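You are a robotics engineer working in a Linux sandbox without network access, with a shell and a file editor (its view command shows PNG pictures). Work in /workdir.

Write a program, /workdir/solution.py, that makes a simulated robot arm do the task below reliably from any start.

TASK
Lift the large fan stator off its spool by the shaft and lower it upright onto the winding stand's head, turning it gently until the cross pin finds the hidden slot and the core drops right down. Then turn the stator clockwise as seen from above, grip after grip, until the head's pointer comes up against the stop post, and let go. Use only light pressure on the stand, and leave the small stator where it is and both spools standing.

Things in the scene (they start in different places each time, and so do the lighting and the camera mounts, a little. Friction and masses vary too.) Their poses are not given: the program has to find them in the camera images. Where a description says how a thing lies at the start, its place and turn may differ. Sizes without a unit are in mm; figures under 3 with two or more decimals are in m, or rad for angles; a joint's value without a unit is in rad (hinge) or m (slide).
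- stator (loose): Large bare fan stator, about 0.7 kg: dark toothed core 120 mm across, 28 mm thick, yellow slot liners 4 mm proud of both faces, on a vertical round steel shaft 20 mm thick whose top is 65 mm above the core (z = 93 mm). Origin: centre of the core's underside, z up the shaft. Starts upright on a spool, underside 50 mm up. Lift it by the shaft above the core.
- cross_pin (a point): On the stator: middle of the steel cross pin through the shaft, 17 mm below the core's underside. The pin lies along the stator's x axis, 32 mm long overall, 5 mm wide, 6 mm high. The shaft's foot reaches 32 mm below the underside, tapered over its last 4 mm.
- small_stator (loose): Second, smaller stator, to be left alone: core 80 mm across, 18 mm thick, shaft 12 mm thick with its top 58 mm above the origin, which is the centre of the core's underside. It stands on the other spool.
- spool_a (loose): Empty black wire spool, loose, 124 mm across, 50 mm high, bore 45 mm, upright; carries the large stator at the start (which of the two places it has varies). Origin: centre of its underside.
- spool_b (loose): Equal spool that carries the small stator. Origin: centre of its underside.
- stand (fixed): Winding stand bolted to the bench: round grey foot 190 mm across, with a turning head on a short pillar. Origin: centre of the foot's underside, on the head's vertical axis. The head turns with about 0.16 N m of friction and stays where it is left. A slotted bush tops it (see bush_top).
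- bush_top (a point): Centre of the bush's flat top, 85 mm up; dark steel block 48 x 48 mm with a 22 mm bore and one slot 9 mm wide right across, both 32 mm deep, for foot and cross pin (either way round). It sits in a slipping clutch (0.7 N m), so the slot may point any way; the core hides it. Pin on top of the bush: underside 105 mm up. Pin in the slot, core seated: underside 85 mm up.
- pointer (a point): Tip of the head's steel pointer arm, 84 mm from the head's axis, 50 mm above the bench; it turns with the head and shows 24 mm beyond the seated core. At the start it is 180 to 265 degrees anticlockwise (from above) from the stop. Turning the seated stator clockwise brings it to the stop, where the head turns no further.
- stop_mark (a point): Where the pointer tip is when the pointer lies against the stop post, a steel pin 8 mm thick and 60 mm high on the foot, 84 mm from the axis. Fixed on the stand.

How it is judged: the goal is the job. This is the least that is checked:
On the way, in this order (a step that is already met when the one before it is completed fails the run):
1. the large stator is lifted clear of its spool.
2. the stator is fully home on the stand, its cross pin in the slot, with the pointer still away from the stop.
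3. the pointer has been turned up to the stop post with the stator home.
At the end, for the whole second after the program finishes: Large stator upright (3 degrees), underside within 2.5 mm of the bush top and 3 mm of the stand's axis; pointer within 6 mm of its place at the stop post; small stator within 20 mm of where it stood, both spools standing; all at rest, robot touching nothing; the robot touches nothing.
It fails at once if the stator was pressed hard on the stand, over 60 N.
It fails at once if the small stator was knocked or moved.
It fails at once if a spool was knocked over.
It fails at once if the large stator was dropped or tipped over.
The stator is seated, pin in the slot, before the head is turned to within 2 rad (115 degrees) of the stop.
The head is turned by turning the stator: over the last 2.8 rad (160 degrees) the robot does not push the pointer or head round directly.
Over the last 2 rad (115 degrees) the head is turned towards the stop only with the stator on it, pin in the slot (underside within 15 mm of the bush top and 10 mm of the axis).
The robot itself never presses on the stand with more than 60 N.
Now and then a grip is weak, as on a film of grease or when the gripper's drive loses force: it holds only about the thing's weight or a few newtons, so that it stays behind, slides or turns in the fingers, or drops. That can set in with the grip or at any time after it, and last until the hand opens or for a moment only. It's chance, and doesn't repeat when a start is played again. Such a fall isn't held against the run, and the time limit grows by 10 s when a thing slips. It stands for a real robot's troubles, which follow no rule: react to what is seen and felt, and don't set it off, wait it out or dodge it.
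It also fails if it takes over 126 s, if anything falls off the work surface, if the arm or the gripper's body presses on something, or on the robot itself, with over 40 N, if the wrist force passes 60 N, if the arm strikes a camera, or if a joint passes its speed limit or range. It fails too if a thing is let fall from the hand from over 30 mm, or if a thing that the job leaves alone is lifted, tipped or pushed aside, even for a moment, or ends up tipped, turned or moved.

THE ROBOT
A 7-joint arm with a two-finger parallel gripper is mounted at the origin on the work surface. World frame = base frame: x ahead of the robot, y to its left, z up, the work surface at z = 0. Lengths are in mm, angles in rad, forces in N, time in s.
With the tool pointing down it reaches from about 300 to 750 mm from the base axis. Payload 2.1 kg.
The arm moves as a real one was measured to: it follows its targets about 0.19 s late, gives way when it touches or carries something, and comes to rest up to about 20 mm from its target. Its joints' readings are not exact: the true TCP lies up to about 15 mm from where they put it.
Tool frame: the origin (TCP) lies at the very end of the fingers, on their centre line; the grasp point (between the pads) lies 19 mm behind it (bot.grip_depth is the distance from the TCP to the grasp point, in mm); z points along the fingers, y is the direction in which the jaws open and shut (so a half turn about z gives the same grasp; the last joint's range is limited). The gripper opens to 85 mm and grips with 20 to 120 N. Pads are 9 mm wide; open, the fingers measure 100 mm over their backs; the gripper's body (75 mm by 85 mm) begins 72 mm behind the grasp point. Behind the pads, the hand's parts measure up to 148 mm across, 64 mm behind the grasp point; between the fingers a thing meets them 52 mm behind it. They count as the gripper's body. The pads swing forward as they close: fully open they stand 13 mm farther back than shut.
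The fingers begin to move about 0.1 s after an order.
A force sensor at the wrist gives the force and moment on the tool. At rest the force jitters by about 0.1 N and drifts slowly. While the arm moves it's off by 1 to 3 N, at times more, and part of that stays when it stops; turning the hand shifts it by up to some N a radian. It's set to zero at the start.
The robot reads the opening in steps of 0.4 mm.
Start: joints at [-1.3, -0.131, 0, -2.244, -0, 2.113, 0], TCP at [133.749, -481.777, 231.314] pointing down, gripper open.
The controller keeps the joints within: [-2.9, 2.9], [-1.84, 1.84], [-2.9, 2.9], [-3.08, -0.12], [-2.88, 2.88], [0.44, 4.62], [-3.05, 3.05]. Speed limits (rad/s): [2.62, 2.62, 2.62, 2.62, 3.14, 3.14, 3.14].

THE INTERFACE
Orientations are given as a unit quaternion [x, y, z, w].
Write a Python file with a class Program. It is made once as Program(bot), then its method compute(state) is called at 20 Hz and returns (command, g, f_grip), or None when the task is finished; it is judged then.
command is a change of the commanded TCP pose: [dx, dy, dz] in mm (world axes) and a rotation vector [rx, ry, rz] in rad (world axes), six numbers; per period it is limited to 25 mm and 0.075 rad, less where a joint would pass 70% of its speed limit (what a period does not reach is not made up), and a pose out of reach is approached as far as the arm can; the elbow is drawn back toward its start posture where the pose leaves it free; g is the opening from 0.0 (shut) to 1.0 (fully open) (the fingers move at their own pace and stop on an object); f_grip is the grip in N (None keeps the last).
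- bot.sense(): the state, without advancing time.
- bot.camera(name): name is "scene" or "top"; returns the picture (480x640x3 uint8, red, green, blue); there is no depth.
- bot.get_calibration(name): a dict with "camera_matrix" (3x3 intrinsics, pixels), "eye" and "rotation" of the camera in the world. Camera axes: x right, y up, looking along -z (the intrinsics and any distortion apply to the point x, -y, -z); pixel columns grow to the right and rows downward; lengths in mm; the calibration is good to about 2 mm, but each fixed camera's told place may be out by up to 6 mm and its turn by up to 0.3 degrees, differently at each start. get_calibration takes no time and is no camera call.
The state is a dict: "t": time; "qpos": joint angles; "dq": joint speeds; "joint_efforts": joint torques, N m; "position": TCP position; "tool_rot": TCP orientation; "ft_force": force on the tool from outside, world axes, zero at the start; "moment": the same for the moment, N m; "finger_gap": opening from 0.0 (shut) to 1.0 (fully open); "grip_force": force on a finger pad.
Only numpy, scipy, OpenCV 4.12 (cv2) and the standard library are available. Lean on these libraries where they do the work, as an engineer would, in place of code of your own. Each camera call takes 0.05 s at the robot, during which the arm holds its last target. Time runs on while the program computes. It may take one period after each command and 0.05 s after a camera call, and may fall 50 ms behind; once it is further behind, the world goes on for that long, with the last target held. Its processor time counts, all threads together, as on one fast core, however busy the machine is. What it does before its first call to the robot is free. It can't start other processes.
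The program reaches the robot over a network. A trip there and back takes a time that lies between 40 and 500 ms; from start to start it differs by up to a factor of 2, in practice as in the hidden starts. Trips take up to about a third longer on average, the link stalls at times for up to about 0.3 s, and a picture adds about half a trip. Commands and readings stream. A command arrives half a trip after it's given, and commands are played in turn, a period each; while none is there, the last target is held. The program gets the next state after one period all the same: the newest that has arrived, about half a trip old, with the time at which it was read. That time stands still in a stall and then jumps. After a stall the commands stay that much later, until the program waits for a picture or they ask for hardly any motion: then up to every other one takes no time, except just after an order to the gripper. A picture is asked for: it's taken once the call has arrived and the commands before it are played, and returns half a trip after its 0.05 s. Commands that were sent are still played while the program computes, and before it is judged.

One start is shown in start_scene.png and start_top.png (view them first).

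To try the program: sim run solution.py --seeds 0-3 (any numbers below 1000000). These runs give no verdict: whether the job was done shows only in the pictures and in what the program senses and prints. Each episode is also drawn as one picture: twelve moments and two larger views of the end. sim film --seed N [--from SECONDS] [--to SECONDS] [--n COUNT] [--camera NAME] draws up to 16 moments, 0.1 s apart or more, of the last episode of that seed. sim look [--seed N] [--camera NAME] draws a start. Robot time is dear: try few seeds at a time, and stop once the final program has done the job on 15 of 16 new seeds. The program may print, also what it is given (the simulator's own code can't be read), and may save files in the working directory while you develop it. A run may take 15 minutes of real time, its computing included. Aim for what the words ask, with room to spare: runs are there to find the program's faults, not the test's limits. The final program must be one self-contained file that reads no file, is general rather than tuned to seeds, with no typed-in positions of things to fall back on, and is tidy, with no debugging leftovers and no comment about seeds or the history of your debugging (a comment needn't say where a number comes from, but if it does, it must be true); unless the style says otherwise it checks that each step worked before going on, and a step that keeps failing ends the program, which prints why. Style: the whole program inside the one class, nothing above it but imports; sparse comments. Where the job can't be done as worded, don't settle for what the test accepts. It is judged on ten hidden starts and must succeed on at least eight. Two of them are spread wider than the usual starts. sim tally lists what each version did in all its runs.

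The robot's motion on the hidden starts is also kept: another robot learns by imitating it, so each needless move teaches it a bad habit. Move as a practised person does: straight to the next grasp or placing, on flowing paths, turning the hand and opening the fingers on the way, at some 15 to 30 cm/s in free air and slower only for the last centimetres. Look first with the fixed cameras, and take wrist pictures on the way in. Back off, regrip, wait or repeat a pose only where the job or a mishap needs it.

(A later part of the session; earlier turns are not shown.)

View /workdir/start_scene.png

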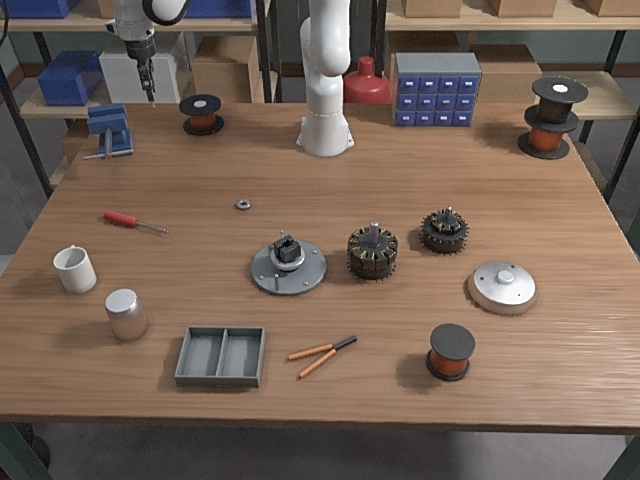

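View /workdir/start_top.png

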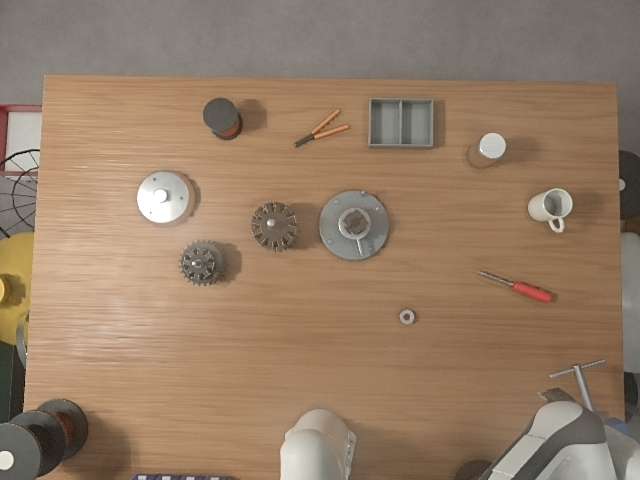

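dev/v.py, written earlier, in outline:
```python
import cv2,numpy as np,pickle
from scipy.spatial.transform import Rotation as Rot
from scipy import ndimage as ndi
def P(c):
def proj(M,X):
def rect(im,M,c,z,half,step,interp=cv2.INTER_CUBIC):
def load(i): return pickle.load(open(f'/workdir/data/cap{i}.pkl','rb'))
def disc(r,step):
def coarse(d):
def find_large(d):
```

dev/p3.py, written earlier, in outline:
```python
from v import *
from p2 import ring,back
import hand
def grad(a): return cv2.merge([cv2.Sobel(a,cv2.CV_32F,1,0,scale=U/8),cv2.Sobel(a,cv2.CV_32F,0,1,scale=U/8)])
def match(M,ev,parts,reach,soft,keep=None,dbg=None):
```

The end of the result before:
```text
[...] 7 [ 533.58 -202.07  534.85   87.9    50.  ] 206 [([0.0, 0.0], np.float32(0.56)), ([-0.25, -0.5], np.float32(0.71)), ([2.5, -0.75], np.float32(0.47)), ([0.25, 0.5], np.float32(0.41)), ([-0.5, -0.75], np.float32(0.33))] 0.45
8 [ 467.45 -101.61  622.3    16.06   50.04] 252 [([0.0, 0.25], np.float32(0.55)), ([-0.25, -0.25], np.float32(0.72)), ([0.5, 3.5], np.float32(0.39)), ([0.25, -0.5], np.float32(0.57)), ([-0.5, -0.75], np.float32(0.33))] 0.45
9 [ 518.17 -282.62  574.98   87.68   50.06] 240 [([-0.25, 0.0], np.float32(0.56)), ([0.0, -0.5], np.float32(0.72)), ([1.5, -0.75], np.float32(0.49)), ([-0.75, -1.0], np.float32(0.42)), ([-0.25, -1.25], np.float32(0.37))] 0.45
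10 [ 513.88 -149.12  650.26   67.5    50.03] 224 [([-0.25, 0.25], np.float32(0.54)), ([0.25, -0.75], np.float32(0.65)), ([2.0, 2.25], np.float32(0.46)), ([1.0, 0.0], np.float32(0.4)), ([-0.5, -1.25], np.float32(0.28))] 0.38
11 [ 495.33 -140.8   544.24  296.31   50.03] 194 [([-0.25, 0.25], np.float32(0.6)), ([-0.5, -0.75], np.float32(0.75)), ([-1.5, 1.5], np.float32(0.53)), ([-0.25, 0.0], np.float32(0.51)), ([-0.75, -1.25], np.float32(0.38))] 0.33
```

```bash
cd /workdir; cat > dev/rep.py <<'E'
from v import *
import sys
from p3 import sheet
def rd(id): return pickle.load(open(f'/workdir/data/r{id}.pkl','rb'))
def table(r,a=0,b=999,n=3):
    f=lambda v,p=1:' '.join(f'{x:{5+p}.{p}f}' for x in v)
    for l in r['log'][::n]:
        st=l['st']
        if a<=st['t']<=b:
            e=l['pose']-l['goal']
            print(f"{st['t']:5.2f} {l['ph'][-22:]:22s} z{l['pose'][2]:6.1f} yaw{l['pose'][5]:5.2f} e{f(e[:3])} tl{f(l['pose'][3:5]*57.3)} b{f(l['bias'][:3])} F{f(st['ft_force'])} M{f(st['moment'],2)} g{st['finger_gap']*85:5.1f} {st['grip_force']:4.0f} q7 {st['qpos'][6]:5.2f}")
def over(r,skip=5):
    L=[]
    for o in r['obs'][skip:]:
        im=r['pics'][o['pic']]['im'];al=np.vstack(o['uv'])+o['shift'];lo=np.floor(al.min(0)).astype(int)-12;size=np.ceil(al.max(0)).astype(int)+12-lo
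        c=cv2.resize(cv2.getRectSubPix(im,tuple(size),tuple(lo+(size-1)/2)),None,fx=5,fy=5,interpolation=cv2.INTER_CUBIC)
        m=np.zeros(c.shape[:2],np.uint8)
        for p in o['uv']:cv2.fillConvexPoly(m,cv2.convexHull(np.round(((p+o['shift']-lo+.5)*5-.5)*16).astype(np.int32)),1,8,4)
        cv2.drawContours(c,cv2.findContours(m,1,1)[0],-1,(0,255,0),1);L.append(c)
        print('%.1f'%o['t'],o['who'],o['shift'],'%.2f'%o['score'])
    return L
if __name__=='__main__':
    r=rd(sys.argv[1]);a=[float(x) for x in sys.argv[2:]]+[0,999,3][len(sys.argv)-2:]
    print('trip',r['trip'],'to_go',r['to_go']);table(r,a[0],a[1],int(a[2]));sheet(over(r),4,380)
E
sim run dev/wrap.py --seeds 2
```

```text
seed 2: ran (26.53 s, 0.34 s of it while the program computed)
  peaks (forces smoothed over 0.04 s; joint_speed as a share of its limit): {'wrist_N': 11.57, 'joint_speed': 0.36}
  printed:
    id 49229
seed 2 drawn, picture: /workdir/pics/film_15_2.png
1 run
```

```bash
cd /workdir/dev; python3 rep.py 49229 3.5
```

View /workdir/z.png

View /workdir/pics/film_15_2.png

```text
trip 0.24170000000000003 to_go 4.049163864626845
 3.62 pick/move              z 192.1 yaw 0.43 e -49.7 -134.7   11.4 tl  -0.5    0.8 b  -0.6   -0.7    0.1 F  -1.4   -1.6    0.1 M   0.01    0.04   -0.01 g 84.8    0 q7 -0.66
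 3.77 pick/move              z 188.7 yaw 0.58 e -52.0 -135.1   11.2 tl  -0.6    0.6 b  -0.6   -0.7    0.1 F  -1.6    1.6   -0.3 M   0.01    0.06    0.01 g 84.8    0 q7 -0.71
 3.92 pick/move              z 186.7 yaw 0.72 e -52.7 -132.6   12.2 tl  -0.4    0.4 b  -0.6   -0.7    0.1 F   0.1    1.4    0.8 M   0.00    0.06    0.00 g 84.8    0 q7 -0.76
 4.05 pick/move              z 184.8 yaw 0.85 e -52.0 -126.8   12.8 tl  -0.0    0.3 b  -0.6   -0.7    0.1 F   2.5   -1.0   -1.6 M   0.01    0.07   -0.00 g 84.8    0 q7 -0.81
 4.20 pick/move              z 182.3 yaw 1.00 e -46.0 -105.9   11.7 tl  -0.1    0.3 b  -0.6   -0.7    0.1 F  -0.7    0.6    0.6 M  -0.02    0.06    0.01 g 84.8    0 q7 -0.85
 4.36 pick/move              z 179.2 yaw 1.15 e -35.7  -72.4    9.1 tl  -0.2    0.3 b  -0.6   -0.7    0.1 F  -2.1   -0.1   -0.8 M  -0.01    0.06    0.00 g 84.8    0 q7 -0.90
 4.52 pick/move              z 175.6 yaw 1.27 e -24.2  -37.7    5.6 tl  -0.1    0.3 b  -0.6   -0.7    0.1 F  -1.8    1.3    2.0 M   0.04    0.04    0.00 g 84.8    0 q7 -0.94
 4.67 pick/settle/until      z 171.6 yaw 1.36 e -15.4  -13.5    1.6 tl   0.2    0.3 b  -0.6   -0.7    0.1 F   0.5    1.1    1.2 M   0.03    0.03   -0.00 g 84.8    0 q7 -0.97
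 4.82 pick/settle/until      z 168.4 yaw 1.40 e -10.0   -0.9   -1.6 tl   0.4    0.5 b  -1.4   -0.5   -0.1 F   0.5    1.6   -0.2 M   0.02    0.04   -0.00 g 84.8    0 q7 -0.98
 4.97 pick/move              z 167.8 yaw 1.42 e  -0.0    0.0    0.1 tl   0.5    0.3 b  -6.7    2.5   -3.1 F  -0.6    0.0   -0.1 M  -0.03    0.04    0.00 g 84.8    0 q7 -0.99
 5.99 pick/move              z 167.8 yaw 1.42 e  -0.0    0.3    2.5 tl   0.5    0.3 b  -6.7    2.5   -3.1 F  -0.6    0.2    0.3 M  -0.05    0.06   -0.01 g 84.8    0 q7 -1.00
 6.15 pick/move              z 167.8 yaw 1.42 e  -0.2    1.3   11.9 tl   0.5    0.3 b  -6.7    2.5   -3.1 F  -0.5    0.2    0.2 M  -0.05    0.06   -0.01 g 84.8    0 q7 -1.00
 6.29 pick/move              z 167.8 yaw 1.42 e  -0.3    2.7   26.5 tl   0.5    0.3 b  -6.7    2.5   -3.0 F  -0.5    0.1   -0.0 M  -0.05    0.05   -0.00 g 72.9    0 q7 -1.00
 6.43 pick/move              z 167.0 yaw 1.42 e  -0.5    3.3   39.3 tl   0.5    0.3 b  -6.7    2.4   -2.4 F  -0.3    0.1    0.2 M  -0.05    0.04   -0.00 g 63.7    0 q7 -1.01
 6.59 pick/move              z 162.4 yaw 1.42 e  -1.4    2.5   45.7 tl   0.2    0.7 b  -7.1    2.4   -2.2 F  -0.5   -0.3    0.1 M  -0.06    0.07    0.03 g 63.7    0 q7 -1.01
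 6.74 pick/move              z 152.1 yaw 1.42 e   0.2    1.7   45.4 tl  -0.0    0.9 b  -7.0    2.5   -2.2 F   1.0    0.3    0.1 M  -0.04    0.04   -0.00 g 63.7    0 q7 -1.01
 6.90 pick/move              z 135.5 yaw 1.43 e   1.6    0.9   38.2 tl  -0.1    0.9 b  -6.2    2.7   -2.1 F  -0.5   -0.1    0.5 M  -0.02    0.03    0.00 g 63.7    0 q7 -1.01
 7.04 pick/move              z 122.0 yaw 1.43 e   1.9    0.6   30.5 tl  -0.1    1.0 b  -5.7    2.7   -2.0 F  -0.3    0.9   -0.2 M  -0.03    0.05   -0.00 g 63.7    0 q7 -1.01
 7.20 pick/move              z 110.9 yaw 1.44 e   2.4    0.7   20.8 tl  -0.1    0.9 b  -5.2    2.9   -1.9 F  -0.1    0.0    0.2 M  -0.03    0.04   -0.01 g 63.7    0 q7 -1.01
 7.34 pick/settle/until      z 102.3 yaw 1.44 e   2.1    0.6   12.3 tl  -0.1    0.8 b  -4.7    3.0   -1.8 F  -1.2    0.4   -0.2 M  -0.04    0.04   -0.01 g 63.7    0 q7 -1.01
 7.48 pick/settle/until      z  95.3 yaw 1.44 e   1.4    0.5    5.2 tl  -0.1    0.7 b  -4.5    3.1   -1.3 F  -0.2   -0.1   -0.3 M  -0.03    0.06   -0.01 g 63.7    0 q7 -1.01
 7.64 pick/grip/until        z  91.1 yaw 1.44 e   0.8    0.3    1.1 tl  -0.1    0.6 b  -4.5    3.2   -1.2 F  -0.3   -0.1   -0.0 M  -0.03    0.04    0.00 g 63.7    0 q7 -1.01
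 7.79 pick/grip/until        z  90.4 yaw 1.44 e   0.8    0.3    0.3 tl  -0.2    0.5 b  -4.5    3.2   -1.2 F  -0.5    0.2   -0.1 M  -0.04    0.06    0.01 g 63.7    0 q7 -1.01
 7.95 pick/grip/until        z  90.0 yaw 1.44 e   1.2    0.2   -0.1 tl  -0.2    0.3 b  -4.5    3.2   -1.2 F  -0.5   -0.0   -0.0 M  -0.04    0.07   -0.00 g 63.7    0 q7 -1.01
 8.09 pick/grip/until        z  89.6 yaw 1.44 e   1.3   -0.1   -0.5 tl  -0.3    0.3 b  -4.5    3.2   -1.2 F  -0.4    0.2    0.3 M  -0.03    0.06    0.00 g 53.0    0 q7 -1.01
 8.24 pick/grip/until        z  89.4 yaw 1.44 e   1.5   -0.4   -0.7 tl  -0.4    0.2 b  -4.5    3.2   -1.2 F  -0.4    0.2   -0.1 M  -0.03    0.06    0.00 g 30.7    0 q7 -1.01
 8.39 carry/move             z  49.9 yaw 1.44 e  -0.2    0.1    7.5 tl  -0.1   -0.1 b  -2.6    2.8   -9.8 F  -0.8    0.1    2.2 M  -0.17   -0.39   -0.01 g 17.5   80 q7 -1.01
 8.54 carry/move             z  49.9 yaw 1.44 e  -0.1    0.1    2.7 tl  -0.2   -0.2 b  -2.6    2.8   -9.8 F  -1.8   -0.5    3.5 M  -0.29    0.04   -0.05 g 17.5   80 q7 -1.01
 8.69 carry/move             z  49.9 yaw 1.44 e  -0.1    0.0  -10.3 tl  -0.3   -0.2 b  -2.6    2.8   -9.8 F  -2.2   -0.7    3.6 M  -0.21    0.14   -0.06 g 17.5   80 q7 -1.01
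 8.83 carry/move             z  49.9 yaw 1.44 e   0.0   -0.0  -27.5 tl  -0.3   -0.2 b  -2.6    2.8   -9.8 F  -1.4   -0.6    2.8 M  -0.23   -0.10   -0.04 g 17.5   79 q7 -1.01
 8.98 carry/move             z  50.0 yaw 1.44 e   0.1   -0.2  -45.2 tl  -0.4   -0.3 b  -2.6    2.8   -9.8 F  -0.3    0.1   -1.0 M   0.03   -0.29   -0.02 g 17.9   63 q7 -1.01
 9.15 carry/move             z  50.8 yaw 1.44 e   0.8   -0.7  -62.0 tl  -0.4   -0.4 b  -2.6    2.8   -9.8 F  -0.4   -0.7   -6.3 M  -0.10    0.10   -0.04 g 17.9   60 q7 -1.01
 9.29 carry/move             z  55.5 yaw 1.44 e   0.3   -1.8  -75.0 tl  -0.5   -0.4 b  -2.6    2.8   -9.8 F   0.2   -0.1   -9.1 M   0.02    0.03    0.01 g 17.5   82 q7 -1.01
 9.43 carry/move             z  66.9 yaw 1.44 e  -1.9   -0.4  -80.1 tl  -0.7   -0.1 b  -2.6    2.8   -9.8 F   1.2    0.8   -8.4 M   0.00   -0.07    0.02 g 17.5   82 q7 -1.01
 9.58 carry/move             z  85.9 yaw 1.44 e  -4.0   15.4  -71.4 tl  -0.8   -0.2 b  -2.6    2.8   -9.8 F   0.3   -0.6   -9.1 M   0.04    0.04    0.01 g 17.5   82 q7 -1.01
 9.74 carry/move             z 107.2 yaw 1.44 e  -8.6   47.4  -52.7 tl  -0.8   -0.3 b  -2.6    2.8   -9.8 F   0.5   -0.2   -8.7 M   0.05    0.04   -0.00 g 17.5   82 q7 -1.02
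 9.89 carry/move             z 125.4 yaw 1.44 e -14.3   83.8  -34.6 tl  -0.8   -0.3 b  -2.6    2.8   -9.8 F  -0.3    0.6   -8.3 M   0.17    0.09   -0.01 g 17.5   82 q7 -1.03
10.04 carry/move             z 138.9 yaw 1.48 e -18.5  113.0  -21.1 tl  -0.8   -0.4 b  -2.6    2.8   -9.8 F  -0.8    2.4   -6.6 M   0.31    0.10    0.01 g 17.5   82 q7 -1.08
10.18 carry/move             z 145.8 yaw 1.54 e -19.0  129.0  -14.2 tl  -0.8   -0.3 b  -2.6    2.8   -9.8 F  -1.8    0.8   -8.2 M   0.30    0.15   -0.00 g 17.5   82 q7 -1.19
10.34 carry/move             z 148.0 yaw 1.63 e -14.6  127.1  -12.0 tl  -0.9   -0.2 b  -2.6    2.8   -9.8 F   0.4    0.6   -7.6 M   0.12   -0.02    0.01 g 17.5   82 q7 -1.35
10.49 carry/move             z 146.8 yaw 1.72 e -13.2  121.7  -13.2 tl  -1.0    0.0 b  -2.6    2.8   -9.8 F  -0.5    0.1   -8.1 M  -0.06   -0.03   -0.00 g 17.5   82 q7 -1.52
10.64 carry/move             z 146.2 yaw 1.81 e -14.6  119.1  -13.8 tl  -1.0    0.2 b  -2.6    2.8   -9.8 F   1.0    0.1  -10.1 M  -0.04   -0.02    0.00 g 17.5   82 q7 -1.69
10.79 carry/move             z 146.2 yaw 1.90 e -18.3  119.4  -13.8 tl  -0.9    0.3 b  -2.6    2.8   -9.8 F  -0.3   -0.7   -8.4 M  -0.01    0.01    0.02 g 17.5   82 q7 -1.85
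10.94 carry/move             z 146.4 yaw 2.00 e -24.0  118.3  -12.0 tl  -0.8    0.4 b  -2.6    2.8   -9.8 F  -0.7   -0.5   -7.8 M  -0.03    0.02    0.01 g 17.5   82 q7 -2.02
11.09 carry/move             z 148.3 yaw 2.09 e -27.4  110.7   -4.0 tl  -0.6    0.2 b  -2.6    2.8   -9.8 F  -2.2    0.3   -7.5 M  -0.04    0.09    0.00 g 17.5   82 q7 -2.19
11.22 carry/move             z 149.9 yaw 2.17 e -27.1  101.2    7.1 tl  -0.5   -0.1 b  -2.6    2.8   -9.8 F  -0.3   -0.5   -7.2 M  -0.05    0.07    0.00 g 17.5   82 q7 -2.33
11.39 carry/move             z 149.5 yaw 2.27 e -24.0   77.9   14.4 tl  -0.5   -0.1 b  -2.6    2.8   -9.8 F  -1.1   -1.9   -8.1 M  -0.15    0.06    0.01 g 17.5   82 q7 -2.51
11.55 carry/move             z 144.7 yaw 2.35 e -19.9   51.3   12.5 tl  -0.5   -0.1 b  -2.6    2.8   -9.8 F   0.1   -1.1   -7.0 M  -0.23    0.00   -0.00 g 17.5   82 q7 -2.65
11.69 carry/settle/until     z 136.3 yaw 2.41 e -17.7   29.4    4.3 tl  -0.4    0.3 b  -2.6    2.8   -9.8 F  -0.6   -0.3   -8.8 M  -0.18   -0.00   -0.00 g 17.5   82 q7 -2.75
11.84 carry/settle/until     z 126.2 yaw 2.45 e -16.6   11.5   -5.8 tl  -0.3    0.9 b  -2.7    2.8   -9.9 F   0.1   -1.8   -8.2 M  -0.21   -0.03   -0.01 g 17.5   82 q7 -2.83
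11.99 carry/settle/until     z 119.6 yaw 2.48 e -15.2    0.7  -12.4 tl  -0.3    1.3 b  -4.8    2.6  -11.4 F  -2.8    1.1    6.0 M   0.68    0.70    0.01 g 17.5   84 q7 -2.87
12.12 insert                 z 122.2 yaw 2.49 e  -0.0    0.0   -0.0 tl   0.5    1.1 b -17.1   12.7  -26.6 F   0.2   -0.8   -8.7 M  -0.26   -0.11    0.00 g 17.5   82 q7 -2.88
12.82 insert                 z 124.3 yaw 2.49 e   2.5   -0.0    2.0 tl   0.4    0.8 b -15.8   12.4  -25.6 F  -0.4   -0.1   -7.9 M  -0.11    0.02   -0.00 g 17.5   82 q7 -2.88
12.98 insert                 z 123.8 yaw 2.49 e   1.2    1.8    1.2 tl   0.4    0.8 b -15.1   12.2  -25.2 F  -0.4   -0.4   -8.2 M  -0.12    0.02    0.01 g 17.5   82 q7 -2.88
13.12 insert                 z 123.4 yaw 2.49 e  -0.3    4.5    0.4 tl   0.5    0.8 b -14.8   12.1  -25.1 F  -0.4   -0.1   -8.0 M  -0.11    0.03    0.02 g 17.5   82 q7 -2.88
13.28 insert                 z 123.1 yaw 2.49 e  -1.7    7.2   -0.3 tl   0.6    0.8 b -14.4   12.4  -25.0 F  -0.4    0.2   -8.0 M  -0.10    0.02    0.01 g 17.5   82 q7 -2.88
13.43 insert                 z 122.9 yaw 2.49 e  -3.2    9.1   -0.3 tl   0.7    0.8 b -14.3   13.1  -25.0 F  -0.5   -0.3   -8.1 M  -0.10    0.02    0.00 g 17.5   82 q7 -2.88
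13.57 insert                 z 122.9 yaw 2.49 e  -4.2    8.9    2.5 tl   0.8    0.8 b -14.8   14.0  -25.1 F  -0.7    0.1   -8.2 M  -0.11    0.04    0.00 g 17.5   82 q7 -2.88
13.72 insert                 z 123.3 yaw 2.49 e  -4.2    7.2    7.9 tl   0.8    0.7 b -15.5   14.8  -25.1 F  -0.5   -0.1   -8.5 M  -0.13    0.04    0.00 g 17.5   82 q7 -2.88
13.88 insert                 z 123.9 yaw 2.49 e  -3.9    5.1   13.5 tl   0.9    0.6 b -16.3   15.7  -24.7 F  -0.3   -0.1   -8.4 M  -0.14    0.04   -0.01 g 17.5   82 q7 -2.88
14.02 insert                 z 123.1 yaw 2.49 e  -4.0    3.7   17.8 tl   0.9    0.6 b -16.6   15.9  -24.5 F  -0.5   -0.6   -8.1 M  -0.16    0.02    0.01 g 17.5   82 q7 -2.88
14.17 insert                 z 119.7 yaw 2.48 e  -4.9    3.5   19.6 tl   1.1    0.8 b -16.6   15.9  -24.5 F   0.4   -0.1   -7.4 M  -0.13    0.09   -0.01 g 17.5   82 q7 -2.88
14.33 insert                 z 117.9 yaw 2.48 e  -3.0    2.8   21.7 tl   1.0    0.6 b -16.6   15.9  -24.5 F  -0.3    0.4   -7.1 M  -0.21    0.07    0.01 g 17.5   83 q7 -2.88
14.47 insert                 z 113.5 yaw 2.49 e  -1.8    0.4   18.5 tl   0.8    0.6 b -16.6   15.9  -24.5 F  -0.8   -1.0   -7.3 M  -0.30    0.11    0.01 g 17.5   82 q7 -2.88
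14.63 insert/until           z 105.4 yaw 2.48 e  -1.7    0.2   10.4 tl   0.9    0.8 b -16.6   15.9  -24.5 F  -1.2   -0.4   -7.5 M  -0.43    0.23    0.01 g 17.5   82 q7 -2.88
14.78 insert/until           z  98.7 yaw 2.49 e  -1.5    0.0    3.7 tl   1.0    1.0 b -16.6   15.9  -24.5 F  -1.2   -0.4   -8.2 M  -0.36    0.19    0.01 g 17.5   82 q7 -2.88
14.92 insert/until           z  95.8 yaw 2.49 e  -1.5   -0.0    0.8 tl   1.0    1.1 b -16.6   15.9  -24.5 F  -1.3   -0.6   -8.4 M  -0.35    0.19    0.00 g 17.5   82 q7 -2.88
15.07 insert/until           z  95.4 yaw 2.49 e  -1.5   -0.0    0.4 tl   1.0    1.1 b -16.6   15.9  -24.5 F  -1.1   -0.5   -8.0 M  -0.34    0.21    0.01 g 17.5   82 q7 -2.88
15.22 insert/until           z  95.4 yaw 2.49 e  -1.5   -0.0    0.4 tl   1.0    1.1 b -16.6   15.9  -24.5 F  -1.0   -0.5   -8.0 M  -0.34    0.20    0.02 g 17.5   82 q7 -2.88
15.38 insert/until           z  95.3 yaw 2.49 e  -1.5   -0.0    0.3 tl   1.0    1.1 b -16.6   15.9  -24.5 F  -1.1   -0.3   -7.9 M  -0.35    0.21    0.01 g 17.5   82 q7 -2.88
15.53 insert/until           z  95.3 yaw 2.49 e  -1.5   -0.1    0.3 tl   1.1    1.0 b -16.6   15.9  -24.5 F  -1.0   -0.5   -7.8 M  -0.35    0.20    0.02 g 17.5   82 q7 -2.88
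15.68 find_slot/move         z  95.3 yaw 2.49 e  -1.4   -0.1    1.9 tl   1.1    1.0 b -16.6   15.9  -24.5 F  -0.9   -0.3   -7.8 M  -0.36    0.21    0.01 g 17.5   82 q7 -2.88
15.82 find_slot/move         z  95.3 yaw 2.49 e  -1.4   -0.1    8.8 tl   1.1    1.0 b -16.6   15.9  -24.5 F  -1.0   -0.4   -7.7 M  -0.35    0.21    0.02 g 17.5   82 q7 -2.88
15.98 find_slot/move         z  95.2 yaw 2.49 e  -1.4   -0.1   16.8 tl   1.1    1.0 b -16.6   15.9  -24.5 F  -1.0   -0.4   -7.9 M  -0.33    0.22    0.02 g 17.5   82 q7 -2.88
16.12 find_slot/move         z  95.2 yaw 2.49 e  -1.3   -0.1   20.1 tl   1.1    1.0 b -16.6   15.9  -24.5 F  -1.3   -0.4   -7.7 M  -0.34    0.26    0.02 g 17.5   82 q7 -2.88
16.28 find_slot/until        z  92.9 yaw 2.49 e  -0.9   -0.5   17.9 tl   1.1    1.0 b -16.6   15.9  -24.5 F  -1.1   -0.3   -7.1 M  -0.19    0.38    0.00 g 17.5   82 q7 -2.88
16.43 find_slot/until        z  87.6 yaw 2.49 e  -0.8   -0.3   12.6 tl   1.1    1.1 b -16.6   15.9  -24.5 F  -5.5    0.6    3.3 M  -0.22    1.80   -0.02 g 17.5   84 q7 -2.88
16.57 find_slot/until        z  87.8 yaw 2.49 e  -0.9   -0.5   12.8 tl   1.0    1.1 b -16.6   15.9  -24.5 F  -3.8    0.7   -0.0 M  -0.01    1.14    0.02 g 17.5   83 q7 -2.88
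16.73 find_slot/until        z  87.8 yaw 2.49 e  -0.9   -0.5   12.8 tl   1.1    1.1 b -16.6   15.9  -24.5 F  -4.1    0.8    0.3 M  -0.01    1.18    0.02 g 17.5   83 q7 -2.88
16.88 wind                   z  87.7 yaw 2.49 e  -0.9   -0.4   12.7 tl   1.1    1.1 b -16.6   15.9  -24.5 F  -4.3    0.8    0.8 M   0.00    1.22    0.03 g 17.5   83 q7 -2.88
17.02 wind                   z  87.7 yaw 2.49 e  -0.9   -0.4   12.7 tl   1.1    1.1 b -16.6   15.9  -24.5 F  -4.3    0.9    1.1 M   0.01    1.25    0.02 g 17.5   83 q7 -2.88
17.18 wind                   z  87.7 yaw 2.49 e  -0.9   -0.4   12.7 tl   1.1    1.1 b -16.6   15.9  -24.5 F  -4.4    0.9    1.5 M   0.00    1.27    0.01 g 17.5   84 q7 -2.88
17.33 wind                   z  87.7 yaw 2.44 e  -0.9   -0.6   12.7 tl   1.1    1.0 b -16.6   15.9  -24.5 F  -3.8    2.5    1.8 M   0.35    1.09    0.11 g 17.5   83 q7 -2.83
17.48 wind                   z  87.8 yaw 2.32 e  -0.8   -0.5   12.8 tl   1.1    1.0 b -16.6   15.9  -24.5 F  -6.1    1.4    1.7 M   0.49    1.86    0.20 g 17.5   84 q7 -2.71
17.62 wind                   z  87.9 yaw 2.18 e  -0.7   -0.4   12.9 tl   1.1    1.0 b -16.6   15.9  -24.5 F  -5.9    2.2    3.7 M   0.68    1.94    0.22 g 17.5   83 q7 -2.57
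17.77 wind                   z  87.8 yaw 2.04 e  -0.8   -0.3   12.8 tl   0.9    1.0 b -16.6   15.9  -24.5 F  -3.8    1.6   -2.0 M   0.50    1.03    0.19 g 17.5   83 q7 -2.42
17.93 wind                   z  87.8 yaw 1.89 e  -0.7   -0.1   12.8 tl   0.8    1.0 b -16.6   15.9  -24.5 F  -2.9    1.2   -2.7 M   0.34    0.66    0.20 g 17.5   83 q7 -2.27
18.07 wind                   z  87.7 yaw 1.74 e  -0.4   -0.1   12.7 tl   0.8    0.9 b -16.6   15.9  -24.5 F  -2.2    1.9   -1.8 M   0.36    0.64    0.19 g 17.5   83 q7 -2.13
18.23 wind                   z  87.7 yaw 1.59 e  -0.2   -0.2   12.7 tl   0.8    0.9 b -16.6   15.9  -24.5 F  -0.9    1.3   -2.8 M   0.36    0.64    0.20 g 17.5   83 q7 -1.98
18.38 wind                   z  87.6 yaw 1.44 e   0.0   -0.2   12.6 tl   0.8    0.8 b -16.6   15.9  -24.5 F  -1.6    1.2   -2.3 M   0.35    0.62    0.20 g 17.5   83 q7 -1.83
18.52 wind                   z  87.6 yaw 1.29 e   0.3   -0.4   12.6 tl   0.8    0.7 b -16.6   15.9  -24.5 F  -1.3    2.7   -4.6 M   0.32    0.61    0.21 g 17.5   83 q7 -1.69
18.68 wind                   z  87.5 yaw 1.14 e   0.5   -0.5   12.5 tl   0.8    0.6 b -16.6   15.9  -24.5 F  -1.7    1.0   -2.5 M   0.35    0.59    0.18 g 17.5   83 q7 -1.54
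18.82 wind                   z  87.5 yaw 0.99 e   0.7   -0.7   12.5 tl   0.8    0.5 b -16.6   15.9  -24.5 F  -1.1    2.3   -3.5 M   0.33    0.59    0.20 g 17.5   83 q7 -1.39
18.97 wind                   z  87.5 yaw 0.85 e   0.8   -0.9   12.5 tl   0.7    0.5 b -16.6   15.9  -24.5 F  -1.7    2.0   -3.6 M   0.32    0.57    0.19 g 17.5   83 q7 -1.25
18.97 wind                   z  87.5 yaw 0.85 e   0.8   -0.9   12.5 tl   0.7    0.5 b -16.6   15.9  -24.5 F  -1.7    2.0   -3.6 M   0.32    0.57    0.19 g 17.5   83 q7 -1.25
19.27 wind                   z  87.4 yaw 0.55 e   1.1   -1.3   12.4 tl   0.6    0.4 b -16.6   15.9  -24.5 F  -1.4    0.6   -3.2 M   0.29    0.55    0.16 g 17.5   83 q7 -0.96
19.43 wind                   z  87.4 yaw 0.48 e   1.1   -1.5   12.4 tl   0.6    0.3 b -16.6   15.9  -24.5 F  -1.8    1.4   -4.3 M   0.30    0.59    0.19 g 17.5   83 q7 -0.89
19.57 wind                   z  87.4 yaw 0.35 e   1.2   -1.7   12.4 tl   0.6    0.3 b -16.6   15.9  -24.5 F  -1.5    0.8   -4.1 M   0.27    0.56    0.18 g 17.5   83 q7 -0.77
19.72 wind                   z  87.3 yaw 0.22 e   1.2   -2.0   12.3 tl   0.5    0.3 b -16.6   15.9  -24.5 F  -1.9    0.0   -3.1 M   0.25    0.58    0.20 g 17.5   83 q7 -0.64
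19.88 wind                   z  87.3 yaw 0.06 e   1.2   -2.3   12.3 tl   0.4    0.3 b -16.6   15.9  -24.5 F  -2.2    1.4   -3.5 M   0.23    0.58    0.19 g 17.5   83 q7 -0.48
20.02 wind                   z  87.2 yaw-0.09 e   1.1   -2.6   12.2 tl   0.3    0.3 b -16.6   15.9  -24.5 F  -1.9    0.8   -2.7 M   0.22    0.59    0.20 g 17.5   83 q7 -0.33
20.18 wind                   z  87.2 yaw-0.24 e   1.0   -2.9   12.2 tl   0.3    0.3 b -16.6   15.9  -24.5 F  -1.0    1.1   -3.7 M   0.23    0.61    0.19 g 17.5   83 q7 -0.19
20.32 wind                   z  87.2 yaw-0.38 e   0.9   -3.2   12.2 tl   0.2    0.3 b -16.6   15.9  -24.5 F  -2.0    0.6   -2.7 M   0.29    0.80    0.20 g 17.5   83 q7 -0.05
20.47 wind                   z  87.1 yaw-0.53 e   0.7   -3.5   12.1 tl   0.2    0.3 b -16.6   15.9  -24.5 F  -3.1    1.7   -2.2 M   0.37    0.94    0.20 g 17.5   83 q7  0.10
20.63 wind                   z  87.1 yaw-0.69 e   0.4   -3.6   12.1 tl   0.1    0.4 b -16.6   15.9  -24.5 F  -3.2    2.6   -2.6 M   0.38    1.06    0.21 g 17.5   83 q7  0.27
20.77 wind                   z  87.1 yaw-0.84 e   0.2   -3.8   12.1 tl   0.1    0.4 b -16.6   15.9  -24.5 F  -3.4    2.0   -2.0 M   0.42    1.21    0.20 g 17.5   83 q7  0.41
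20.93 wind                   z  87.1 yaw-0.99 e  -0.1   -4.0   12.1 tl   0.0    0.5 b -16.6   15.9  -24.5 F  -4.1    1.4   -0.6 M   0.53    1.45    0.20 g 17.5   83 q7  0.56
21.07 wind                   z  87.1 yaw-1.13 e  -0.3   -4.1   12.1 tl  -0.0    0.5 b -16.6   15.9  -24.5 F  -5.6    2.8    0.7 M   0.66    1.78    0.21 g 17.5   83 q7  0.70
21.23 wind                   z  87.1 yaw-1.28 e  -0.5   -4.2   12.1 tl  -0.1    0.6 b -16.6   15.9  -24.5 F  -9.1    3.8    2.8 M   0.96    2.34    0.22 g 17.5   84 q7  0.85
21.37 wind                   z  87.2 yaw-1.43 e  -0.7   -4.3   12.2 tl  -0.1    0.6 b -16.6   15.9  -24.5 F  -8.7    3.5    3.9 M   1.10    2.59    0.23 g 17.5   84 q7  0.99
21.52 wind                   z  87.2 yaw-1.58 e  -1.1   -4.1   12.2 tl  -0.0    0.6 b -16.6   15.9  -24.5 F  -8.1    3.5    3.3 M   1.13    2.59    0.23 g 17.5   84 q7  1.15
21.67 wind/until             z  87.2 yaw-1.72 e  -1.2   -3.8   12.2 tl  -0.1    0.7 b -16.6   15.9  -24.5 F  -9.1    2.5    4.0 M   0.79    2.61    0.80 g 17.5   84 q7  1.29
21.82 wind/until             z  87.2 yaw-1.86 e  -1.4   -3.7   12.2 tl  -0.1    0.8 b -16.6   15.9  -24.5 F  -8.1    1.9    3.6 M   0.99    2.62    0.78 g 17.5   84 q7  1.42
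21.97 wind/until             z  87.2 yaw-2.00 e  -1.6   -3.5   12.2 tl  -0.1    0.8 b -16.6   15.9  -24.5 F  -9.2    2.1    4.6 M   1.06    2.63    0.78 g 17.5   84 q7  1.57
22.12 wind/until             z  87.2 yaw-2.15 e  -1.8   -3.3   12.2 tl  -0.1    0.9 b -16.6   15.9  -24.5 F  -9.0    3.0    4.9 M   1.07    2.63    0.79 g 17.5   84 q7  1.72
22.27 let_go/until           z  87.3 yaw-2.26 e  -1.9   -3.0   12.3 tl  -0.1    0.9 b -16.6   15.9  -24.5 F  -9.0    2.7    4.5 M   0.98    2.62    0.74 g 17.5   84 q7  1.83
22.43 let_go/until           z  87.3 yaw-2.29 e  -2.0   -3.0   12.3 tl  -0.1    0.9 b -16.6   15.9  -24.5 F  -8.7    2.9    3.9 M   1.03    2.59    0.74 g 17.5   84 q7  1.85
22.58 let_go/until           z  87.2 yaw-2.30 e  -1.9   -2.9   12.2 tl  -0.1    0.9 b -16.6   15.9  -24.5 F  -8.6    2.1    3.9 M   0.79    2.61    0.75 g 17.5   84 q7  1.86
22.73 let_go/until           z  87.2 yaw-2.30 e  -1.9   -2.8   12.2 tl   0.1    0.8 b -16.6   15.9  -24.5 F  -9.1    2.3    4.1 M   0.67    2.65    0.75 g 17.5   84 q7  1.86
22.88 let_go/until           z  87.5 yaw-2.32 e   0.9   -3.7   12.5 tl   0.1    0.3 b -16.6   15.9  -24.5 F  -0.2   -0.2   -0.0 M  -0.05   -0.07    0.00 g 32.2    0 q7  1.88
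23.03 let_go/move            z  88.4 yaw-2.33 e   4.6   -3.6   11.7 tl   0.2   -0.2 b -16.6   15.9  -24.5 F  -0.4   -0.4    0.2 M  -0.04   -0.00    0.01 g 54.5    0 q7  1.89
23.18 let_go/move            z  88.4 yaw-2.33 e   5.5   -2.7    1.0 tl   0.3   -0.4 b -16.6   15.9  -24.5 F  -0.2   -0.2    0.2 M  -0.03   -0.02    0.01 g 55.3    0 q7  1.90
23.32 let_go/move            z  88.2 yaw-2.33 e   5.8   -2.2  -20.9 tl   0.5   -0.4 b -16.6   15.9  -24.5 F  -0.3   -0.2    0.2 M  -0.05   -0.01   -0.01 g 55.3    0 q7  1.90
23.48 let_go/move            z  88.0 yaw-2.33 e   5.9   -2.3  -45.9 tl   0.5   -0.4 b -16.6   15.9  -24.5 F  -0.5   -0.2    0.2 M  -0.04   -0.00    0.01 g 55.3    0 q7  1.90
23.61 let_go/move            z  88.5 yaw-2.33 e   6.6   -2.6  -64.1 tl   0.4   -0.5 b -16.6   15.9  -24.5 F  -0.1   -0.1    0.1 M  -0.03    0.02    0.01 g 55.3    0 q7  1.90
23.77 let_go/move            z  93.6 yaw-2.33 e  10.8   -4.5  -65.8 tl   0.1   -1.0 b -16.6   15.9  -24.5 F   0.2    0.1   -0.1 M  -0.04    0.03    0.00 g 55.3    0 q7  1.91
23.93 let_go/settle/until    z 110.2 yaw-2.33 e  15.9   -6.4  -49.8 tl  -0.2   -1.7 b -16.6   15.9  -24.5 F  -0.7   -1.5   -1.4 M  -0.04    0.03   -0.02 g 55.3    0 q7  1.92
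24.07 let_go/settle/until    z 135.9 yaw-2.33 e  17.3   -6.3  -24.1 tl  -0.2   -1.8 b -16.6   15.9  -24.5 F   0.2   -1.1   -0.8 M  -0.03    0.04    0.01 g 55.3    0 q7  1.92
24.23 let_go/settle/until    z 160.7 yaw-2.33 e  17.6   -6.0    0.7 tl  -0.1   -2.1 b -16.6   15.9  -24.5 F   0.3   -0.8    2.0 M  -0.05    0.05   -0.01 g 55.3    0 q7  1.93
24.38 let_go/settle/until    z 173.3 yaw-2.33 e  17.2   -5.9   13.3 tl  -0.1   -2.3 b -16.6   15.9  -24.5 F  -0.3   -0.6    0.8 M  -0.05    0.04    0.00 g 55.3    0 q7  1.93
5.4 see_hand [2.   1.25] 0.58
5.8 see_wrist [ 0.   -0.75] 0.59
12.6 see_hand [3.25 1.25] 0.53
12.6 see_held [0.25 1.25] 0.40
```

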